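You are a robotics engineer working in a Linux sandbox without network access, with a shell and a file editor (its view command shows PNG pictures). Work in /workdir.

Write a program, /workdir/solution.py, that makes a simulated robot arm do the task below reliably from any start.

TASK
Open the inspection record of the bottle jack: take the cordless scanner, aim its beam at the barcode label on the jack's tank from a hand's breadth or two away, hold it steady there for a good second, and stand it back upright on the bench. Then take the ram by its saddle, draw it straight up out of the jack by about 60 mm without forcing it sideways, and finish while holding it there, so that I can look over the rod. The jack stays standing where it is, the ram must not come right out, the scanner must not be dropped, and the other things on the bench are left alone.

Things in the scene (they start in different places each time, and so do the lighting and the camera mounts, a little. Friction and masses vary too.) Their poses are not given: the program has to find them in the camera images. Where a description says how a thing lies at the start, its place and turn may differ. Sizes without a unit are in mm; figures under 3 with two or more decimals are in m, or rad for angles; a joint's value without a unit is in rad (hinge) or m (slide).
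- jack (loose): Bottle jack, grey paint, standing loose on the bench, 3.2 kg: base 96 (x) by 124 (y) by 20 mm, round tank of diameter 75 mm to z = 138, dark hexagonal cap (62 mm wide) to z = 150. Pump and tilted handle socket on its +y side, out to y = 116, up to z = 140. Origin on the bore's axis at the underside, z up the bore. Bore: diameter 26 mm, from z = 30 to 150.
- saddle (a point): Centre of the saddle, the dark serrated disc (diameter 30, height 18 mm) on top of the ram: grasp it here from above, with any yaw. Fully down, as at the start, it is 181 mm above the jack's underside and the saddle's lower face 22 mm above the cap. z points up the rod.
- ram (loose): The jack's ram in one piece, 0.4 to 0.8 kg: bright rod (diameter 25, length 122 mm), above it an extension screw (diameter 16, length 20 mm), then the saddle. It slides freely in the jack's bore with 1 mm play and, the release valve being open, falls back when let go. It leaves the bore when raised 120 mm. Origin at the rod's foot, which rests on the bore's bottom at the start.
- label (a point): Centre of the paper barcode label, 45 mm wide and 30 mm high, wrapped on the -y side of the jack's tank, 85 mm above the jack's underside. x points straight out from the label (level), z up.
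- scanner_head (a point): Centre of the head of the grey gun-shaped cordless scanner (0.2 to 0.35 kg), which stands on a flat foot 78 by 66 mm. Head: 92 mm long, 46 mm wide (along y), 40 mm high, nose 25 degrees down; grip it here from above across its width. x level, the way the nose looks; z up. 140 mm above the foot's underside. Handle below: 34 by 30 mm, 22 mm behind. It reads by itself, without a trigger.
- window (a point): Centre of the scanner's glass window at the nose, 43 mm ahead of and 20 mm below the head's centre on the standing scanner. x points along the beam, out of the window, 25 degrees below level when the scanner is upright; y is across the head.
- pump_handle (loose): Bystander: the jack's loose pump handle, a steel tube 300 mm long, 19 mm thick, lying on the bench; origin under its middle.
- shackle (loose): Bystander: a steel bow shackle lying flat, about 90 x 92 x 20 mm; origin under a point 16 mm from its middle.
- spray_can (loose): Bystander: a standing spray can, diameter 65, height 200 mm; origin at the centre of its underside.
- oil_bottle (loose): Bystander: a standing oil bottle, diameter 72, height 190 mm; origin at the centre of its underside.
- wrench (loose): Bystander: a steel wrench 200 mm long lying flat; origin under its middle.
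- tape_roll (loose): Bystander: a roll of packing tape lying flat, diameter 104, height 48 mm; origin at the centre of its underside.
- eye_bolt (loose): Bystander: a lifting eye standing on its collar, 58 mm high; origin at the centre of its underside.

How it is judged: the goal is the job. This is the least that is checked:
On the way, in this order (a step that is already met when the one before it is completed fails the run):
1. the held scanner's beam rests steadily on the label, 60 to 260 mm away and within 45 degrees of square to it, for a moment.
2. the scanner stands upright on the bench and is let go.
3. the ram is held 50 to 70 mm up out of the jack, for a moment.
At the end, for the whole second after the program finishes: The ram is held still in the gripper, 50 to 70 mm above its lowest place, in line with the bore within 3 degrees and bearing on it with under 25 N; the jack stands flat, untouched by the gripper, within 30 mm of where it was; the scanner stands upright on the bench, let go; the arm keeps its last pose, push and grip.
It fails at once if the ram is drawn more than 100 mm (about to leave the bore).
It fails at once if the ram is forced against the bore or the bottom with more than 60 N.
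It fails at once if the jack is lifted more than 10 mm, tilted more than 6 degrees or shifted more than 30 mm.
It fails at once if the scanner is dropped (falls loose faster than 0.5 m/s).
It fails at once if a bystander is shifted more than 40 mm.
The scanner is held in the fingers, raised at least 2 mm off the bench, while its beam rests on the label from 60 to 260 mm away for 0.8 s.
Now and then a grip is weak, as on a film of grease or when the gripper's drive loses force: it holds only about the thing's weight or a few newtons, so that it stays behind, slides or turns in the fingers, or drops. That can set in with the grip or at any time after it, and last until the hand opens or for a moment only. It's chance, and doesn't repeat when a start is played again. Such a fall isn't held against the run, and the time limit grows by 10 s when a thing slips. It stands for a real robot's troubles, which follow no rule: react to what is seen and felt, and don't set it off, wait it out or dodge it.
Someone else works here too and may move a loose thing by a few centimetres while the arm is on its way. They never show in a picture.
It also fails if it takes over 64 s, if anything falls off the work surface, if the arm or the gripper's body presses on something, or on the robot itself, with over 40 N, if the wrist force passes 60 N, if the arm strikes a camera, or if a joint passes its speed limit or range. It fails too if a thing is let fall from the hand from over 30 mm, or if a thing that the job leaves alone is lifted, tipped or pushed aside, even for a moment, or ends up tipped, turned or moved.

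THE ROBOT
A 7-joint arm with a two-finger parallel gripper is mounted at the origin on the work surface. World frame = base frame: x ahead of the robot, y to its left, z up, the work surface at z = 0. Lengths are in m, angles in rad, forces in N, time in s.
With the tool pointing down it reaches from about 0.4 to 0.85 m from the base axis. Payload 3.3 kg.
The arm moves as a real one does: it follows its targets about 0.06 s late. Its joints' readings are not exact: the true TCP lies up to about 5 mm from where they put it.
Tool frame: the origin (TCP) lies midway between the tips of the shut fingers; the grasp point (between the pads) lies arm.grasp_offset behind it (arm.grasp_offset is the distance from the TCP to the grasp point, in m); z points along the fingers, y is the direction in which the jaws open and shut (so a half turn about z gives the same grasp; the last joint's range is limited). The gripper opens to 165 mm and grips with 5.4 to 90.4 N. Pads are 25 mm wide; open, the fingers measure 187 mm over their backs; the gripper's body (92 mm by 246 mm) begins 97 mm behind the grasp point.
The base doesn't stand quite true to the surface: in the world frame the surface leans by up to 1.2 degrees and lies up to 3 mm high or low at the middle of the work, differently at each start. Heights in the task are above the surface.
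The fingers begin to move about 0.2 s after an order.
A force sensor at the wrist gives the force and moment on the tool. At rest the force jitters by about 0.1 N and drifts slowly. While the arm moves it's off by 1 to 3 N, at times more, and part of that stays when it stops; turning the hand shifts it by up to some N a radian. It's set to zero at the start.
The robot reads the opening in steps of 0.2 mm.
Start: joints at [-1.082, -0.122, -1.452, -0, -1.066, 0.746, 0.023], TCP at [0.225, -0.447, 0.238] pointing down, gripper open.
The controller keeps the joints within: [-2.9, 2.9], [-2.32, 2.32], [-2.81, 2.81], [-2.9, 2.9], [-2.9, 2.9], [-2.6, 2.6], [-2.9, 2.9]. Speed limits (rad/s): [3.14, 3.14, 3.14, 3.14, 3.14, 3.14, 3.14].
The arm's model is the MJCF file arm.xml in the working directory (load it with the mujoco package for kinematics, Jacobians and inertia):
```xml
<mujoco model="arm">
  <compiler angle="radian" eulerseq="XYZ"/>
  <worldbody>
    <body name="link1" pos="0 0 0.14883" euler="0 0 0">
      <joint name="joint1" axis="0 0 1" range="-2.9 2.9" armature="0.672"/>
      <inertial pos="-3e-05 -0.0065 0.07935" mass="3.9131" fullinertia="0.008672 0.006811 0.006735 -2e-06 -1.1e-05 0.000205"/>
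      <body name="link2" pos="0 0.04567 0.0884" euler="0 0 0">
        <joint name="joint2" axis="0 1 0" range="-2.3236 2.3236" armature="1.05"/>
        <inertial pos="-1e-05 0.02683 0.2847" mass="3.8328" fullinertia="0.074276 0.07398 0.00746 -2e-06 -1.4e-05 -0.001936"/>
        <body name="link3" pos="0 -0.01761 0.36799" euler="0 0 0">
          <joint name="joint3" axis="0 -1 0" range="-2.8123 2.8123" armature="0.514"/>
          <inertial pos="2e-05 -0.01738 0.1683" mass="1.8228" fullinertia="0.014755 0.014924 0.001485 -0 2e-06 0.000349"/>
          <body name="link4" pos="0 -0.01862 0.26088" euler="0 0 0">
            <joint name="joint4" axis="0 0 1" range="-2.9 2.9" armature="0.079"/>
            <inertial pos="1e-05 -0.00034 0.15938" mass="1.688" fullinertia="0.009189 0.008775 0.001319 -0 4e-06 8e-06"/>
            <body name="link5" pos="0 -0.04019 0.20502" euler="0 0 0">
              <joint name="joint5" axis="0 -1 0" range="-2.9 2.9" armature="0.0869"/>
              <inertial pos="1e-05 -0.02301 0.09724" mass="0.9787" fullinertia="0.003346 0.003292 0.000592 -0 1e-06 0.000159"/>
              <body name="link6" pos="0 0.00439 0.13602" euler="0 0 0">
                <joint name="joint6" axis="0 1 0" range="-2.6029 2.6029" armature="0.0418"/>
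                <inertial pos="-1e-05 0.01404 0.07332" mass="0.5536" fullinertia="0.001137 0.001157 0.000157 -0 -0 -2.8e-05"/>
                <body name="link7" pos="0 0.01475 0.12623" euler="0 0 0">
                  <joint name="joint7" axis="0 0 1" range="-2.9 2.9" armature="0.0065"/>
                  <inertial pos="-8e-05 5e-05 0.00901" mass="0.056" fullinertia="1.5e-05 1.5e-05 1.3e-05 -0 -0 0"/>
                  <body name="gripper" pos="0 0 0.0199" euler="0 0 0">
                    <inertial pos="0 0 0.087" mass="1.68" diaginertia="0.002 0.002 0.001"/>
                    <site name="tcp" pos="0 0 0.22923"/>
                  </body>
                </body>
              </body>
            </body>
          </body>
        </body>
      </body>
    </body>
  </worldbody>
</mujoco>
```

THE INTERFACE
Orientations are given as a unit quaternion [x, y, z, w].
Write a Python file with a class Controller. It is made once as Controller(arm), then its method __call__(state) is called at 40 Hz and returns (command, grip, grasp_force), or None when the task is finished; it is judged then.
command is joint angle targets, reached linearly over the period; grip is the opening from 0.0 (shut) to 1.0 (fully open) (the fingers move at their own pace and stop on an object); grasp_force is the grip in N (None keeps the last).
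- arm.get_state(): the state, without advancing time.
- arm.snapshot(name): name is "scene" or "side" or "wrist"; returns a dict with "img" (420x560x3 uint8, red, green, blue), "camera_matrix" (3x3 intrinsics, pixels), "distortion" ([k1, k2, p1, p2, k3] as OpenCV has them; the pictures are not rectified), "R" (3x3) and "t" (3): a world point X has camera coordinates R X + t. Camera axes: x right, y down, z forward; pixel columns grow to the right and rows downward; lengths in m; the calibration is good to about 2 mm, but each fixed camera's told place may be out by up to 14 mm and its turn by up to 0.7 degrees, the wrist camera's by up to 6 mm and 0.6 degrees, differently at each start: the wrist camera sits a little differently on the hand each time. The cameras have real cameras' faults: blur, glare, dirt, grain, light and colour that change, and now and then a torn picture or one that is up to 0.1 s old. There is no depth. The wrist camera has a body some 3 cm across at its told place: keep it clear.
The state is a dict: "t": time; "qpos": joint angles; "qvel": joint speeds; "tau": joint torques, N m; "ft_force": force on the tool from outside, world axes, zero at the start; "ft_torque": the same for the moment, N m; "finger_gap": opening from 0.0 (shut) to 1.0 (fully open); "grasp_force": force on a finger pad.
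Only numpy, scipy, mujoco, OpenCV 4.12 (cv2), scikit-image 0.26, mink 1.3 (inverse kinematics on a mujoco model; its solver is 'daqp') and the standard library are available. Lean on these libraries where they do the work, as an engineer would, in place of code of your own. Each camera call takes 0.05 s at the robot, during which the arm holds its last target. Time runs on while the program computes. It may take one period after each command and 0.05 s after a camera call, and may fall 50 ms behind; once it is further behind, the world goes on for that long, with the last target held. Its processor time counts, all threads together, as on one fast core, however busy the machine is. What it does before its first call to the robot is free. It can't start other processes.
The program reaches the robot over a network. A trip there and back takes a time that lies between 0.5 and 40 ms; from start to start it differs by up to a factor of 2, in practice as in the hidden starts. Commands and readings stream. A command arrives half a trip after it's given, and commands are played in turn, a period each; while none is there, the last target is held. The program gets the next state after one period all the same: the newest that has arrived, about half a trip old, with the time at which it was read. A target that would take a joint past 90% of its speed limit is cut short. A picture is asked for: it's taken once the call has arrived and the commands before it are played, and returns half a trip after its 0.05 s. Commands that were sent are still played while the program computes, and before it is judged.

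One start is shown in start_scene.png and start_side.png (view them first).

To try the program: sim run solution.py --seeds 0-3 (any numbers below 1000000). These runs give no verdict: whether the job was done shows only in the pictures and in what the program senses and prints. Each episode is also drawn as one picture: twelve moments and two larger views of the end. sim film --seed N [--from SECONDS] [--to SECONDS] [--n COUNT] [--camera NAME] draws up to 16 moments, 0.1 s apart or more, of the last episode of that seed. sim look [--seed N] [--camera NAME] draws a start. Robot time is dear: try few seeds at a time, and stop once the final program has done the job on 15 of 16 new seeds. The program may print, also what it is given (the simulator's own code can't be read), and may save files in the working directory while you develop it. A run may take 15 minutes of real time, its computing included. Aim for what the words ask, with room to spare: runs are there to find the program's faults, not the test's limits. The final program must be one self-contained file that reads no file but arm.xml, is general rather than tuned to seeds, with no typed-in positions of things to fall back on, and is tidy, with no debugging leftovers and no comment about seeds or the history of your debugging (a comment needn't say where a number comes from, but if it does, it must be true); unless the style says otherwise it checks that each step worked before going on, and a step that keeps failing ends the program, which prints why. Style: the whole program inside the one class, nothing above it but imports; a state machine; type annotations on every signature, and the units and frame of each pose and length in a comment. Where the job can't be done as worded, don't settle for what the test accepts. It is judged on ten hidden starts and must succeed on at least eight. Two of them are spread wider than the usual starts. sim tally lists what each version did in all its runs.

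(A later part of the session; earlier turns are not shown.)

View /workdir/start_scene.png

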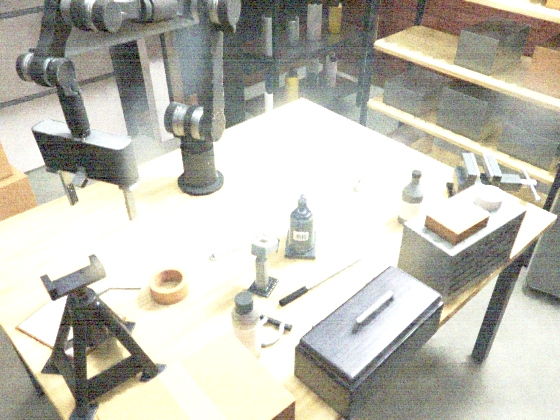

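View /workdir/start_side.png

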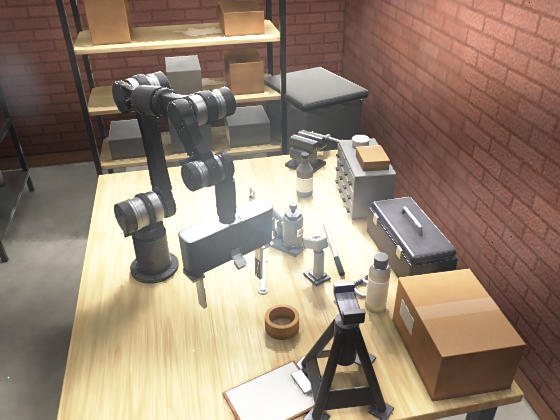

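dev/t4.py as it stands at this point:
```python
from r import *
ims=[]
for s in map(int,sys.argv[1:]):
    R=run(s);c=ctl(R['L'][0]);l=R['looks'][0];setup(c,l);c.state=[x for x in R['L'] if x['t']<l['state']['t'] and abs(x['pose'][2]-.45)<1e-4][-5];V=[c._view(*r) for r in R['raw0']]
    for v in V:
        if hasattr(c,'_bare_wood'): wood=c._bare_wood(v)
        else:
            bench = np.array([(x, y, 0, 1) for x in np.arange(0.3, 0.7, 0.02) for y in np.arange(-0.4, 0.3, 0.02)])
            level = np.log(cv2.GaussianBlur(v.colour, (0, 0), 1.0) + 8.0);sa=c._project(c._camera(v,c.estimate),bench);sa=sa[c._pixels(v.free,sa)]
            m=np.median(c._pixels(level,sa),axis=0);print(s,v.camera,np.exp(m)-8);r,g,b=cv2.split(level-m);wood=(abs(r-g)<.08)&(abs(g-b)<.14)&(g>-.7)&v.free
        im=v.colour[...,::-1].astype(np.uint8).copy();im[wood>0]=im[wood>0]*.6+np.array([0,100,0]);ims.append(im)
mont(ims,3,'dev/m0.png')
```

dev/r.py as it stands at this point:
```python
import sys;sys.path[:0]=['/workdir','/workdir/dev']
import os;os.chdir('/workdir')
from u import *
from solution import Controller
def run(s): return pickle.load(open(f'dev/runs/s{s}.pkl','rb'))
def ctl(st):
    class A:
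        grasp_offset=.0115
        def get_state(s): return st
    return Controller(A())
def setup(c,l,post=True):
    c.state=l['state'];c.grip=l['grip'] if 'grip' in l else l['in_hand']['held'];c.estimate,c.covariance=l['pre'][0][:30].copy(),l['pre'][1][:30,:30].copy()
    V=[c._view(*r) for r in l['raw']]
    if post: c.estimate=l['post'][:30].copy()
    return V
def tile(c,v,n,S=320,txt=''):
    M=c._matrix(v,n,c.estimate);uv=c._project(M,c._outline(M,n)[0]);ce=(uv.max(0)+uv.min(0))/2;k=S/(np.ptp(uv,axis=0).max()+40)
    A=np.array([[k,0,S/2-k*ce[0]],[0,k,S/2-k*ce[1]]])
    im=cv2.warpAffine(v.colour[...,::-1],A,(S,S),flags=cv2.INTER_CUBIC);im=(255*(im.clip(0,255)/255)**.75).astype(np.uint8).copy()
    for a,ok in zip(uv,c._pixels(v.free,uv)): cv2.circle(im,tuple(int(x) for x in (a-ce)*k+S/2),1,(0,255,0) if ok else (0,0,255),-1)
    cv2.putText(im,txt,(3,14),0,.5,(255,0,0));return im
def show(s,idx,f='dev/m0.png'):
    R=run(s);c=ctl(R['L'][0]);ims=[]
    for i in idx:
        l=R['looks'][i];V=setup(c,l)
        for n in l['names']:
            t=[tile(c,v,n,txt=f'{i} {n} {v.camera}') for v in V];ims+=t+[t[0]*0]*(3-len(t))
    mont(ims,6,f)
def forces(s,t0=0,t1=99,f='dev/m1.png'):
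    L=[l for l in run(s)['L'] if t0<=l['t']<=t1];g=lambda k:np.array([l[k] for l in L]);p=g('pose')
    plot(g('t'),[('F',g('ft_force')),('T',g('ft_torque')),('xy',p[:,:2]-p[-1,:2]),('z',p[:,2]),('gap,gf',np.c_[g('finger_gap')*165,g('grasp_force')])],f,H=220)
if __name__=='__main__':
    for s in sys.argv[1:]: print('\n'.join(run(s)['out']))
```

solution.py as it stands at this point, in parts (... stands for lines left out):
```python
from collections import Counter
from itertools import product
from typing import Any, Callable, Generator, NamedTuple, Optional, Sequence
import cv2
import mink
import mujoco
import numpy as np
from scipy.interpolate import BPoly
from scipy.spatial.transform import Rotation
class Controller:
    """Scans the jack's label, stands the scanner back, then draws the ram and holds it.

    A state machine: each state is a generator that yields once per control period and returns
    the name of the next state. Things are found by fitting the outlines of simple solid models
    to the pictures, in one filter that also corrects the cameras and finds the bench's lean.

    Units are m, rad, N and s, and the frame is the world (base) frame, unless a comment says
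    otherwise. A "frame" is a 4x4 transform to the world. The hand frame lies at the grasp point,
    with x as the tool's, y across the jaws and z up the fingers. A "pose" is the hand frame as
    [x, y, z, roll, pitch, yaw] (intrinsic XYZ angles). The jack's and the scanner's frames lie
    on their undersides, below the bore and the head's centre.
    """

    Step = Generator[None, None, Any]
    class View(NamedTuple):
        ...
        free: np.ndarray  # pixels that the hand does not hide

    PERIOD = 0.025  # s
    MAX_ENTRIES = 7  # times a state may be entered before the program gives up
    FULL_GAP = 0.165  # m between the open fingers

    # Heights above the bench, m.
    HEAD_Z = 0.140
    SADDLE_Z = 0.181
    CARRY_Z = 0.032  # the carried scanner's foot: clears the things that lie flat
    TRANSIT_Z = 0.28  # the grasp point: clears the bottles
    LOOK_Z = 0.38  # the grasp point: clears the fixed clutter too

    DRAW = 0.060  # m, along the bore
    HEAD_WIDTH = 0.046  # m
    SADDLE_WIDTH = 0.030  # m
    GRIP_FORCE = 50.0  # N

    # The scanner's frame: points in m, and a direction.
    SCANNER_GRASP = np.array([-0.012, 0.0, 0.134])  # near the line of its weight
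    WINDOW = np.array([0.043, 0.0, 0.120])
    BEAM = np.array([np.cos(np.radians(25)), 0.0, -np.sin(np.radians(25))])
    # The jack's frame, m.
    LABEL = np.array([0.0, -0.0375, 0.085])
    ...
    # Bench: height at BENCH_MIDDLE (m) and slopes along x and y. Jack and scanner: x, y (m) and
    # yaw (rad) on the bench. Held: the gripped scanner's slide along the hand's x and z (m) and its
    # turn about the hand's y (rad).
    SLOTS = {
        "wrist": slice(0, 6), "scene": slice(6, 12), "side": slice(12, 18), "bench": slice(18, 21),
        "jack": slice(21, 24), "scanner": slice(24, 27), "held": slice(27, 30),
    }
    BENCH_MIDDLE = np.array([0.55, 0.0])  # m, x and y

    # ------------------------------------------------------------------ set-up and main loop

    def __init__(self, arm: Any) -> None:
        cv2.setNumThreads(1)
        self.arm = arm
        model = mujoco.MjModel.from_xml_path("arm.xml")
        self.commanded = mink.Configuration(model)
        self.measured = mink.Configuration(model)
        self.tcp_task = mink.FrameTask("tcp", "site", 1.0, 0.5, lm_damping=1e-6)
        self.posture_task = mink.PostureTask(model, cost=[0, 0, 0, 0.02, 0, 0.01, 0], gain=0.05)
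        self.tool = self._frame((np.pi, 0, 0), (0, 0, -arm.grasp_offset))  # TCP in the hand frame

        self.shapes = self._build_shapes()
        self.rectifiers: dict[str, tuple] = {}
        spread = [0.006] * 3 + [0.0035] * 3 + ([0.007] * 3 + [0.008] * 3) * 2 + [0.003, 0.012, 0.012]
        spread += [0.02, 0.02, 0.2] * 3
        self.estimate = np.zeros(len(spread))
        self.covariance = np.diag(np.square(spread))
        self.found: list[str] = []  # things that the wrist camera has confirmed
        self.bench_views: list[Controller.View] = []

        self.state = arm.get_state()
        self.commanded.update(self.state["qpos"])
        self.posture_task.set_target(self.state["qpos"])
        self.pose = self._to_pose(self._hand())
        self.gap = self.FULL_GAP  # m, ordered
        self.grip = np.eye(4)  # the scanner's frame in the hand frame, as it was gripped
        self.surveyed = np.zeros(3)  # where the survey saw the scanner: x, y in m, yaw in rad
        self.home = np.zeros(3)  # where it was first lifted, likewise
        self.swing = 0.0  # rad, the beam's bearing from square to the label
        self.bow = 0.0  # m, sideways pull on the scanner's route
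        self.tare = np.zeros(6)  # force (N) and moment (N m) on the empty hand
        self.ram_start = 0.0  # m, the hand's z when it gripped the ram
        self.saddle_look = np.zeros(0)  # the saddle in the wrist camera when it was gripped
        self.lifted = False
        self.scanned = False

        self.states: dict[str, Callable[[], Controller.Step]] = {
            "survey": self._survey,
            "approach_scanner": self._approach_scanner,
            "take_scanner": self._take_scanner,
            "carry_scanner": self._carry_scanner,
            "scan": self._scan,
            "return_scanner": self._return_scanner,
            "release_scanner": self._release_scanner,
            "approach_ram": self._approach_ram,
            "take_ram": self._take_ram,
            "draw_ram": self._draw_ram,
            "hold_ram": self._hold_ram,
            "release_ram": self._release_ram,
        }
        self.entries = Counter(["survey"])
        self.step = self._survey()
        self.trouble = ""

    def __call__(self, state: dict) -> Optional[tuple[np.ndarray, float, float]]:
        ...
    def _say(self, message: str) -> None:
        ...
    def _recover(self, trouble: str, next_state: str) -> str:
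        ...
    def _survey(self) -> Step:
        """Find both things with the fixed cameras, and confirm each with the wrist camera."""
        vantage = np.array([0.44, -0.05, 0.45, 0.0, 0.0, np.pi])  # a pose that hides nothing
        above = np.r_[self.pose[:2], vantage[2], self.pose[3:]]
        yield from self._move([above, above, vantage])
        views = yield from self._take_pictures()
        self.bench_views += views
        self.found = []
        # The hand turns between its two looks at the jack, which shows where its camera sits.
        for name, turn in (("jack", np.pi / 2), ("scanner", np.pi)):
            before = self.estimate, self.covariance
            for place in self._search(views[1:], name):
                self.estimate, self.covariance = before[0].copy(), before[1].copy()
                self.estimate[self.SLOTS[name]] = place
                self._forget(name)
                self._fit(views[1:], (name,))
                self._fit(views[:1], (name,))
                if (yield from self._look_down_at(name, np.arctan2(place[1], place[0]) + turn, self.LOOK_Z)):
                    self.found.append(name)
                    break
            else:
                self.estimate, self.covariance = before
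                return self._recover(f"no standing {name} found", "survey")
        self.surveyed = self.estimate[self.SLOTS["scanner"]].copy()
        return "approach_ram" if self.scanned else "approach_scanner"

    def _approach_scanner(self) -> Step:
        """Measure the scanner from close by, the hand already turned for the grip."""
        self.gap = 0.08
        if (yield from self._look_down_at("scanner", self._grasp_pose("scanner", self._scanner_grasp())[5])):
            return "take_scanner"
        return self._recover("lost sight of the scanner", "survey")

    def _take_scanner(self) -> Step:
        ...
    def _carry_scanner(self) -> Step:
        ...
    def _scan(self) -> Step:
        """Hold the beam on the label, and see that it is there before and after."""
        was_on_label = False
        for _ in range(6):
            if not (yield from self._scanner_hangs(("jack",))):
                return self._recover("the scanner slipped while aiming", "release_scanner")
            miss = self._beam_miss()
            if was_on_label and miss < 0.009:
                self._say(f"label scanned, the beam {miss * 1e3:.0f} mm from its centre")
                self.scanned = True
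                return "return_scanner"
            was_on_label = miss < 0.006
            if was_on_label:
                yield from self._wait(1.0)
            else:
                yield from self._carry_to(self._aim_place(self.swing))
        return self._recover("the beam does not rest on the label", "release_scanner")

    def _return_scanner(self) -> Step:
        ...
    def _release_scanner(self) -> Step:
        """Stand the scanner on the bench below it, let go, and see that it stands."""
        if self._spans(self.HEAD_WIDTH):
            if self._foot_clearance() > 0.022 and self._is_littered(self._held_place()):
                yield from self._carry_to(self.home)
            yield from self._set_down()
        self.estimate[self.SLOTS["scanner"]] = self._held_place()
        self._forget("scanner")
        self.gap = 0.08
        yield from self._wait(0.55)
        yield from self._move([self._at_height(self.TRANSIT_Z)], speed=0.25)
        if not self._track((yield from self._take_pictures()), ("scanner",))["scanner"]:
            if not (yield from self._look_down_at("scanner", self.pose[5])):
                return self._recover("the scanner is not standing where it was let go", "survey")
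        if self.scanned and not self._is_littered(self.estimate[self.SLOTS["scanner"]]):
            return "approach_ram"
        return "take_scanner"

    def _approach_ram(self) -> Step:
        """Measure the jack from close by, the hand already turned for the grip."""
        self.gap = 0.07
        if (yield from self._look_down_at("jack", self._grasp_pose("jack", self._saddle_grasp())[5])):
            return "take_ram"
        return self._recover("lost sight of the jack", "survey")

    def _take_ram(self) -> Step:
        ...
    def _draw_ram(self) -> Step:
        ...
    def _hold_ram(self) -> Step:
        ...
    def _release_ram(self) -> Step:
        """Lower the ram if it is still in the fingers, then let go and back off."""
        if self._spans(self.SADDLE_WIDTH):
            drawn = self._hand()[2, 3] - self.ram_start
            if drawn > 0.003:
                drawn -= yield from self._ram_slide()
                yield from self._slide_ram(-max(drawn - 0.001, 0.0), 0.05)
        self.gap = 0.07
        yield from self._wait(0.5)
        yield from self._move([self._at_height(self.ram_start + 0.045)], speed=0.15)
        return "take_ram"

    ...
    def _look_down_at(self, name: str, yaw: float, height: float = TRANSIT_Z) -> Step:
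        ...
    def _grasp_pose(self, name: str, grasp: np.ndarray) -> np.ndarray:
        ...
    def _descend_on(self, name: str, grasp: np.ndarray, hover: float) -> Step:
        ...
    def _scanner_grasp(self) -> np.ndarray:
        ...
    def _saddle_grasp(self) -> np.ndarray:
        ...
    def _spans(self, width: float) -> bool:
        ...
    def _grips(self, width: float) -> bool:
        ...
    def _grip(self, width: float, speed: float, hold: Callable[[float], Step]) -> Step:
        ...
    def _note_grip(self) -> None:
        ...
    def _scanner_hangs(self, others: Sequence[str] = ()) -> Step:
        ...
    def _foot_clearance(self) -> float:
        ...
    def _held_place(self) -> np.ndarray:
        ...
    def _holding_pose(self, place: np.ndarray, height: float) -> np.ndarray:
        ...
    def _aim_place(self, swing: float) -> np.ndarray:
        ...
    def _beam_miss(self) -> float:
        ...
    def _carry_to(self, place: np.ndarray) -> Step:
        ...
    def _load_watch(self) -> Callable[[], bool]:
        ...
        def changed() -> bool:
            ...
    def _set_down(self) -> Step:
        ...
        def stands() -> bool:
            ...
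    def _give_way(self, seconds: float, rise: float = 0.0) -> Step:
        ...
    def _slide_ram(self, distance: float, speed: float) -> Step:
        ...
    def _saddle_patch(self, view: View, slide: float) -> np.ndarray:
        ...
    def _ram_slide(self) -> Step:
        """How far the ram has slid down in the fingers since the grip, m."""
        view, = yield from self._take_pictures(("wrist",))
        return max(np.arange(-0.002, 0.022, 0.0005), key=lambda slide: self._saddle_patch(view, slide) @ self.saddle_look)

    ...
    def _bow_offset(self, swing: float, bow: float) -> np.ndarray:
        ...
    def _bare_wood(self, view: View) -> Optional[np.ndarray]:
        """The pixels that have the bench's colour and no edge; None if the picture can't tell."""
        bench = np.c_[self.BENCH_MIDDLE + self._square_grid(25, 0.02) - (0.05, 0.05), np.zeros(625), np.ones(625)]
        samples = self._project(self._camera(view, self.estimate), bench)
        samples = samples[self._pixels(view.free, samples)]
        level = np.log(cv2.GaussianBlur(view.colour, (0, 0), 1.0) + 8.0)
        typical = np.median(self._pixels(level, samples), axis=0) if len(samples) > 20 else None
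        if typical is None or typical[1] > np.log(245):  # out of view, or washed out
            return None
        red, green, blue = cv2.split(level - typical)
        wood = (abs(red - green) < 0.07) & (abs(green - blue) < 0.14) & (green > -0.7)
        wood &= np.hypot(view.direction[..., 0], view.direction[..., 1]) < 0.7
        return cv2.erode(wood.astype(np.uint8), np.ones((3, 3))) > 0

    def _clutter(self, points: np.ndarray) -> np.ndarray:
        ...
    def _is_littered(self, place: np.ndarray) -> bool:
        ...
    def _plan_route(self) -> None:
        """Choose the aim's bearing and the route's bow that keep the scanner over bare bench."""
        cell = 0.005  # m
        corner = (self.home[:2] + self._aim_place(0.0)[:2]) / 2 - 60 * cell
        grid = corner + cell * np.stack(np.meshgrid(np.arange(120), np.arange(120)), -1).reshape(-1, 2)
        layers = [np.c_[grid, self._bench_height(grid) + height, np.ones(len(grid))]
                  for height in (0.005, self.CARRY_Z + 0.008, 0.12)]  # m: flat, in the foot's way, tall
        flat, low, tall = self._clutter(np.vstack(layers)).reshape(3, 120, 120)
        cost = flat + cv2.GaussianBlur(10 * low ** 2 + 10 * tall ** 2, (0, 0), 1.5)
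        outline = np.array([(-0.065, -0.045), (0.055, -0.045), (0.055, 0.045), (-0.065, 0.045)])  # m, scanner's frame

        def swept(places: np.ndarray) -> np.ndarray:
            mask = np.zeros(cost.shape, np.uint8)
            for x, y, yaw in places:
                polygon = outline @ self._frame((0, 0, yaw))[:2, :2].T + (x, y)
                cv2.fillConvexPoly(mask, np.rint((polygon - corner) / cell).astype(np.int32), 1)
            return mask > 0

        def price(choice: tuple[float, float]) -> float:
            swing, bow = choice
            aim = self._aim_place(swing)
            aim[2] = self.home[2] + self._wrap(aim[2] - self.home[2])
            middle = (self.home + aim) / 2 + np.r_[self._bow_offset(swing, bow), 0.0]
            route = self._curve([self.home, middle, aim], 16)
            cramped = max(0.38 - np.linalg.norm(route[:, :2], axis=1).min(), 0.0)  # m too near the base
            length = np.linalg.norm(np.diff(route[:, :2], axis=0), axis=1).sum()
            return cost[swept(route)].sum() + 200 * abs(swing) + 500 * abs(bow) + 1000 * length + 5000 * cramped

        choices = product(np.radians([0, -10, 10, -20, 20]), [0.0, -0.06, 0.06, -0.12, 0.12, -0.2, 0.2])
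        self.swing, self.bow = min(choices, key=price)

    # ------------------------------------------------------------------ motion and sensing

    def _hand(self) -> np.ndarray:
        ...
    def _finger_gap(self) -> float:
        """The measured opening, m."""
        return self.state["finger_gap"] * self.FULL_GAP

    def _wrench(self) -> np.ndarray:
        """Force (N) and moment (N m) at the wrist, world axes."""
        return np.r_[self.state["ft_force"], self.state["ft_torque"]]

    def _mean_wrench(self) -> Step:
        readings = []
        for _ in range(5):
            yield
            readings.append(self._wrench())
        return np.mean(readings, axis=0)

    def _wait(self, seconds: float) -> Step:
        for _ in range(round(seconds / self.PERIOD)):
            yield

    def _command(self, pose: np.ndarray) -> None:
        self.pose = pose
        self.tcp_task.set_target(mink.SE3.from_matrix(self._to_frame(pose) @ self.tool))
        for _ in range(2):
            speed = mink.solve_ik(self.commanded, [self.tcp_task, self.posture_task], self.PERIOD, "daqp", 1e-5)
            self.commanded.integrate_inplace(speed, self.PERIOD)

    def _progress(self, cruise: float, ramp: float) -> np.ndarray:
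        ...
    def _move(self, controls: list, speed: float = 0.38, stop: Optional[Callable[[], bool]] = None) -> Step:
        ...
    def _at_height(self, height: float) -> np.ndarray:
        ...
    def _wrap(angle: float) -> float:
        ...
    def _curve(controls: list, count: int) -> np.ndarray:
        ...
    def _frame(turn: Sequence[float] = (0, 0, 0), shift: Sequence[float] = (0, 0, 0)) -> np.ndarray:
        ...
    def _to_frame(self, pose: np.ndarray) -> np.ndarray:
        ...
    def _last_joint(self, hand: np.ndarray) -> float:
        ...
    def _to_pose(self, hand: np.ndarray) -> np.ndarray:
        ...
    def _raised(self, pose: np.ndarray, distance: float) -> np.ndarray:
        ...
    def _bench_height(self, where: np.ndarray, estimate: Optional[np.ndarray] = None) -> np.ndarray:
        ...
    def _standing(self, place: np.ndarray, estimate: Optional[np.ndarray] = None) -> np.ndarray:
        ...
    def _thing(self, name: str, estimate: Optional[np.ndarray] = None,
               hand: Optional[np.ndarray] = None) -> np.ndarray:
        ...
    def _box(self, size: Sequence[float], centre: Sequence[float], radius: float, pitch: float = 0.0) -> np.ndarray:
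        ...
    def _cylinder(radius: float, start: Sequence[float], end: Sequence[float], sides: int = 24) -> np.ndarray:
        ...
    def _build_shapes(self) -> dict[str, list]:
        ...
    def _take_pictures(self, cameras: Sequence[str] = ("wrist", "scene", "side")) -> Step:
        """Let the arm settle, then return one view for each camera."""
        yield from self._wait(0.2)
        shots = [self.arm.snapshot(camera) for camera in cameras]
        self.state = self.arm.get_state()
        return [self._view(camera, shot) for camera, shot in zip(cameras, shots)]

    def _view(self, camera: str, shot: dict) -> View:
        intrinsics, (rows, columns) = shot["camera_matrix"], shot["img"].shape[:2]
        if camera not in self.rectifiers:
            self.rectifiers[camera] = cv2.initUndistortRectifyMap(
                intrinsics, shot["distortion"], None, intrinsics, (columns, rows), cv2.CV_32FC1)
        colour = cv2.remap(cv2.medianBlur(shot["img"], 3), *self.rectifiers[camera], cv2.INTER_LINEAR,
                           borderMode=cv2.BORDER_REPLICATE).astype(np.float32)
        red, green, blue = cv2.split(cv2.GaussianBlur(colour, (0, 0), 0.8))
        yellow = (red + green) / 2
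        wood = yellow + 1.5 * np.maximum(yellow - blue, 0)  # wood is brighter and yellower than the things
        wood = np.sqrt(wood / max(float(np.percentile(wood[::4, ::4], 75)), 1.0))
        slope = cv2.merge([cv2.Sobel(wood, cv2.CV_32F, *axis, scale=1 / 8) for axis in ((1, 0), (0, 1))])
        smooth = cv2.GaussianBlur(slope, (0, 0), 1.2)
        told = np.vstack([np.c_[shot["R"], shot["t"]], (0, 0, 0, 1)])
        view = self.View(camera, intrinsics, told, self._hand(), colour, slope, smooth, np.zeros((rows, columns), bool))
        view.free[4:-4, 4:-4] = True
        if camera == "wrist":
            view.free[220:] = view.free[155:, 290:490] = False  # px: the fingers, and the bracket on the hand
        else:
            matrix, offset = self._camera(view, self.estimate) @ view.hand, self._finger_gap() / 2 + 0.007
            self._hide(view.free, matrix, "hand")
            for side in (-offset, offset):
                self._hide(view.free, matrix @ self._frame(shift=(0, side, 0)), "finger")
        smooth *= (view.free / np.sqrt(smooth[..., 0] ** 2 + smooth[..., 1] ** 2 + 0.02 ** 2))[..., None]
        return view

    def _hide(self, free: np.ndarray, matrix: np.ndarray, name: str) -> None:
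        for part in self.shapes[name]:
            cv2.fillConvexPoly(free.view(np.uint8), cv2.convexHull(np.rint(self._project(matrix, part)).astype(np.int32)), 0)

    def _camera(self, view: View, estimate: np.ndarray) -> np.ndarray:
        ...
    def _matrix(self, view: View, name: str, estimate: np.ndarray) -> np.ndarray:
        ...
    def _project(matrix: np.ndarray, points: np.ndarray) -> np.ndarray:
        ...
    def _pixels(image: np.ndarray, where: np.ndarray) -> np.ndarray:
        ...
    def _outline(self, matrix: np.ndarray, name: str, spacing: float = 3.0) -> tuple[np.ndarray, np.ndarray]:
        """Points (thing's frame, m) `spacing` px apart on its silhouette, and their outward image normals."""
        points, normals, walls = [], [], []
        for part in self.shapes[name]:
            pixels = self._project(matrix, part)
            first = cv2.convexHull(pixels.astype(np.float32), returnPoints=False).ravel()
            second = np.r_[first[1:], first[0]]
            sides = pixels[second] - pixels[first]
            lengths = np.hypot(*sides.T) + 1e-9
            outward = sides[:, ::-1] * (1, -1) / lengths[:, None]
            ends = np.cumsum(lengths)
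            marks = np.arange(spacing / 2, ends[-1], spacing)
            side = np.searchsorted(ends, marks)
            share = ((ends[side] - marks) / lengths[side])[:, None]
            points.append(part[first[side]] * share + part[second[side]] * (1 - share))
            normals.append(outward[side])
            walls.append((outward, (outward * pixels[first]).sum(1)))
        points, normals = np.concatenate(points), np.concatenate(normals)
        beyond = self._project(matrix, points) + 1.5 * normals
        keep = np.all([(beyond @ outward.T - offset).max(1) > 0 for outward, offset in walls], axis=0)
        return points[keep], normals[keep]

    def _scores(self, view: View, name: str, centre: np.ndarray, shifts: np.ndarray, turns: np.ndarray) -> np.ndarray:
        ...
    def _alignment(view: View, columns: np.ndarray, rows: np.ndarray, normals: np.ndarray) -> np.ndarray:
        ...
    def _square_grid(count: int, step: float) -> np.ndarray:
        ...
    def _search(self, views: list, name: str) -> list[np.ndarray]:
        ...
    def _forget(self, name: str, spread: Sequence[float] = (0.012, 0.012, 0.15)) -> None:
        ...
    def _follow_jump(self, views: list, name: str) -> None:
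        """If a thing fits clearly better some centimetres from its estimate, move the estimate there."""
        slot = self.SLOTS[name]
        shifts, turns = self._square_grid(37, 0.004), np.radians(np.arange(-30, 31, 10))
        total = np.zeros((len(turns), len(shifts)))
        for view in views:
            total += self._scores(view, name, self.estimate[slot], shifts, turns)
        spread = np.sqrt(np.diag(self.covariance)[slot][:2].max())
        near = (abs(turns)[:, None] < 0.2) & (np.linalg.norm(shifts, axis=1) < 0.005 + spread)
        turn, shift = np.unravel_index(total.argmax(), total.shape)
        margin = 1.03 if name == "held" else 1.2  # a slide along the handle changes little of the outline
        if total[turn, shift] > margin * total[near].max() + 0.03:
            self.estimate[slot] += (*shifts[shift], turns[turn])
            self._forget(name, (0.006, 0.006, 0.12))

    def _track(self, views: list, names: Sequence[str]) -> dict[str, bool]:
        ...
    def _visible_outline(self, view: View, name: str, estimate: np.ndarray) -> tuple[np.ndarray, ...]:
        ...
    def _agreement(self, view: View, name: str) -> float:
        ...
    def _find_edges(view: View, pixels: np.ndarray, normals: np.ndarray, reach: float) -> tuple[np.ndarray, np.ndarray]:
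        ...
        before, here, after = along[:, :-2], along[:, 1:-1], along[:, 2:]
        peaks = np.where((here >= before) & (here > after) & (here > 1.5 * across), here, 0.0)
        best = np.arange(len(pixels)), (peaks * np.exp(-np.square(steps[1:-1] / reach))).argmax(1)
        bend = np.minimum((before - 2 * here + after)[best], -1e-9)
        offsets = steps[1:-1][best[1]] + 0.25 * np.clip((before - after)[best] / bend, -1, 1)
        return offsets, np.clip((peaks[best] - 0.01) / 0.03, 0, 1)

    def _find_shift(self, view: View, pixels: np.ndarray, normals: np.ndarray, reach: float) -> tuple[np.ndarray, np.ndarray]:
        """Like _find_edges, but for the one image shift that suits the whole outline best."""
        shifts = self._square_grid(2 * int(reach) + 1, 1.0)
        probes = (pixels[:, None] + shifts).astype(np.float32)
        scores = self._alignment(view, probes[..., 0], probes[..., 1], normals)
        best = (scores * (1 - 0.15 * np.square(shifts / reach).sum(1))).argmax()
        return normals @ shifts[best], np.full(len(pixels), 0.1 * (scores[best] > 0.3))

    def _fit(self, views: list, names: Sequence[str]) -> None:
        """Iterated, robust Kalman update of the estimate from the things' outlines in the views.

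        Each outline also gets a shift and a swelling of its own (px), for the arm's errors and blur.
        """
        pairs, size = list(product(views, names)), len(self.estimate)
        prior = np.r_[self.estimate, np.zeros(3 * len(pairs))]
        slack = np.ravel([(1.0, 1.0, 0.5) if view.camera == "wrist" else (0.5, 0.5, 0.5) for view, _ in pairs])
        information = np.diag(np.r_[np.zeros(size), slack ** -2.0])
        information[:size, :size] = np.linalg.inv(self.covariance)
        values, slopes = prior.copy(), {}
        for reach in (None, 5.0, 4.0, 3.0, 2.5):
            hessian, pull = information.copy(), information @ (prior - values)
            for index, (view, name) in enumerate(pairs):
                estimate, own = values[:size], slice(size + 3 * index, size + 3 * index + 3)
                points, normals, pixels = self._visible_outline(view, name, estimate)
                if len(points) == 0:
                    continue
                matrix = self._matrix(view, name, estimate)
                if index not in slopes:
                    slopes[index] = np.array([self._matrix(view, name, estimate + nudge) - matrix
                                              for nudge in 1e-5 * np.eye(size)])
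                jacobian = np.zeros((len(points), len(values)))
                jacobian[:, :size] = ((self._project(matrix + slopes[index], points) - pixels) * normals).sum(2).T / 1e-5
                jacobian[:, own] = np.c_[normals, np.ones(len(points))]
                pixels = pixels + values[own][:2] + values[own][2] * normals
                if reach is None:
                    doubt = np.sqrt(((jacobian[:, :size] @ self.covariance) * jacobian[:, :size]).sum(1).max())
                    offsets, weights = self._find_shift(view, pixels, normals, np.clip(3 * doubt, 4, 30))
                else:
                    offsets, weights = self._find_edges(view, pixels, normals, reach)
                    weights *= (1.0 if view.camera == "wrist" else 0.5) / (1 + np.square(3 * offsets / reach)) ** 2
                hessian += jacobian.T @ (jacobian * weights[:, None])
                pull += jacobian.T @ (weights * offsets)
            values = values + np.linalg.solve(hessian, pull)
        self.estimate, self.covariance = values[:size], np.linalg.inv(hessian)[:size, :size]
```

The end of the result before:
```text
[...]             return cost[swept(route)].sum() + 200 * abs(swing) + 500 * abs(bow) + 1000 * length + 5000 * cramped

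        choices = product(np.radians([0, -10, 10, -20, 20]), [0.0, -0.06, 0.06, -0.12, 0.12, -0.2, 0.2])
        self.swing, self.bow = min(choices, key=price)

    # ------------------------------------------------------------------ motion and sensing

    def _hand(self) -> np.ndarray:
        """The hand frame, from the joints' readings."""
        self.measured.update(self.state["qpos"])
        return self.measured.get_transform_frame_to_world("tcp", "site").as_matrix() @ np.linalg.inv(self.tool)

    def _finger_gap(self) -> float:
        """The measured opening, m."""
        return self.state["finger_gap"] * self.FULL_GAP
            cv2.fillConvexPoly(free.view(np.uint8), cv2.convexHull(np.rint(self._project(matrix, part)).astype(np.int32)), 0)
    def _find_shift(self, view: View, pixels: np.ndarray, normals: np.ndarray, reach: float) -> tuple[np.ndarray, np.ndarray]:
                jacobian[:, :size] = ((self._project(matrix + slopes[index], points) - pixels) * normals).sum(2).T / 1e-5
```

```bash
cd /workdir; python - <<'E'
s=open('solution.py').read()
def rep(a,b,n=1):
    global s
    assert s.count(a)==n,(s.count(a),a)
    s=s.replace(a,b)
rep("    HEAD_Z = 0.140\n","")
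rep("    GRIP_FORCE = 50.0  # N\n","    HEAD_OPENING = 0.08  # m, the fingers open around the head\n    SADDLE_OPENING = 0.07  # m, and around the saddle\n    GRIP_FORCE = 50.0  # N\n")
rep("self.gap = 0.08\n","self.gap = self.HEAD_OPENING\n",2)
rep("self.gap = 0.07\n","self.gap = self.SADDLE_OPENING\n",2)
rep("    BENCH_MIDDLE = np","    BENCH_MIDDLE = np")
rep("        spread = [0.006] * 3","        # Standard deviations of the first estimate, in the order and units of SLOTS.\n        spread = [0.006] * 3")
rep("# a pose that hides nothing","# world pose, out of the fixed cameras' way")
rep('''        return max(np.arange(-0.002, 0.022, 0.0005), key=lambda slide: self._saddle_patch(view, slide) @ self.saddle_look)''','''        slides = np.arange(-0.002, 0.022, 0.0005)  # m, down the hand's z
        return max(slides, key=lambda slide: self._saddle_patch(view, slide) @ self.saddle_look)''')
rep('''        for part in self.shapes[name]:
            cv2.fillConvexPoly(free.view(np.uint8), cv2.convexHull(np.rint(self._project(matrix, part)).astype(np.int32)), 0)''','''        """Clear a shape's pixels in the mask `free`."""
        for part in self.shapes[name]:
            corners = np.rint(self._project(matrix, part)).astype(np.int32)
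            cv2.fillConvexPoly(free.view(np.uint8), cv2.convexHull(corners), 0)''')
rep("    def _find_shift(self, view: View, pixels: np.ndarray, normals: np.ndarray, reach: float) ->","    def _find_shift(self, view: View, pixels: np.ndarray, normals: np.ndarray,\n                    reach: float) ->")
rep('''                jacobian[:, :size] = ((self._project(matrix + slopes[index], points) - pixels) * normals).sum(2).T / 1e-5''','''                nudged = self._project(matrix + slopes[index], points)
                jacobian[:, :size] = ((nudged - pixels) * normals).sum(2).T / 1e-5''')
rep('''        bench = np.c_[self.BENCH_MIDDLE + self._square_grid(25, 0.02) - (0.05, 0.05), np.zeros(625), np.ones(625)]
''','''        bench = np.c_[self._square_grid(25, 0.02) + (0.5, -0.05), np.zeros(625), np.ones(625)]  # m, world
''')
rep("        choices = product(np.radians([0, -10, 10, -20, 20]), [0.0, -0.06, 0.06, -0.12, 0.12, -0.2, 0.2])","        choices = product(np.radians([0, -10, 10, -20, 20]), [0.0, -0.06, 0.06, -0.12, 0.12, -0.2, 0.2])  # rad, m")
rep("        shifts, turns = self._square_grid(37, 0.004), np.radians(np.arange(-30, 31, 10))","        shifts, turns = self._square_grid(37, 0.004), np.radians(np.arange(-30, 31, 10))  # m, rad")
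rep('''    def _view(self, camera: str, shot: dict) -> View:
''','''    def _view(self, camera: str, shot: dict) -> View:
        """Rectify a picture, find its edges and mask out the hand."""
''')
rep('''    def _command(self, pose: np.ndarray) -> None:
''','''    def _command(self, pose: np.ndarray) -> None:
        """Make a pose the arm's next target."""
''')
rep('''    def _mean_wrench(self) -> Step:
''','''    def _mean_wrench(self) -> Step:
        """The wrench, averaged over a few periods."""
''')
rep("    otherwise. A \"frame\"","    otherwise. A \"frame\"")
open('solution.py','w').write(s)
E
awk 'length>120{print FNR}' solution.py; sed -n '600,$p' solution.py | grep -n -i -E "seed|debug"; cd dev; python - <<'E'
from r import *
ims=[];ims2=[]
for s in (8,9,10,11,12,13,14,15,16,17,18,1):
    R=run(s);c=ctl(R['L'][0]);l=[l for l in R['looks'] if l['names']==('held','jack')][-1]
    l=[l for l in R['looks'] if l['names']==('held','jack') and l['state']['t']<float([o for o in R['out'] if 'label scanned' in o][0].split()[1])+.1][-1]
    V=setup(c,l);S=c._thing('held');J=c._thing('jack');w=S@np.r_[c.WINDOW,1];hit=w+.1585*S@np.r_[c.BEAM,0]
    v=max(V[1:],key=lambda v:c._pixels(v.free,c._project(c._camera(v,c.estimate),hit[None]))[0]+.1*c._agreement(v,'jack'));p=c._project(c._camera(v,c.estimate),np.array([w,hit]));k=3.2;ce=p.mean(0)
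    im=cv2.warpAffine(v.colour[...,::-1],np.array([[k,0,160-k*ce[0]],[0,k,160-k*ce[1]]]),(320,320),flags=cv2.INTER_CUBIC).clip(0,255).astype(np.uint8).copy()
    q=((p-ce)*k+160).astype(int);cv2.line(im,tuple(q[0]),tuple(q[1]),(0,0,255));cv2.circle(im,tuple(q[1]),2,(0,255,0),-1);cv2.putText(im,str(s),(3,15),0,.6,(255,0,0));ims.append(im)
    a=cv2.cvtColor(R['raw0'][1][1]['img'],cv2.COLOR_RGB2GRAY);b=cv2.cvtColor([r for r in R['looks'][-1]['raw'] if r[0]=='scene'][0][1]['img'],cv2.COLOR_RGB2GRAY)
    b=(b*(a.mean()/b.mean())).clip(0,255).astype(np.uint8);ims2.append(cv2.resize(np.dstack([a,a,b])[150:390,90:450],None,fx=1.33,fy=1.33))
mont(ims,6,'dev/m0.png');mont(ims2,4,'dev/m1.png')
E
```

View /workdir/dev/m0.png

View /workdir/dev/m1.png

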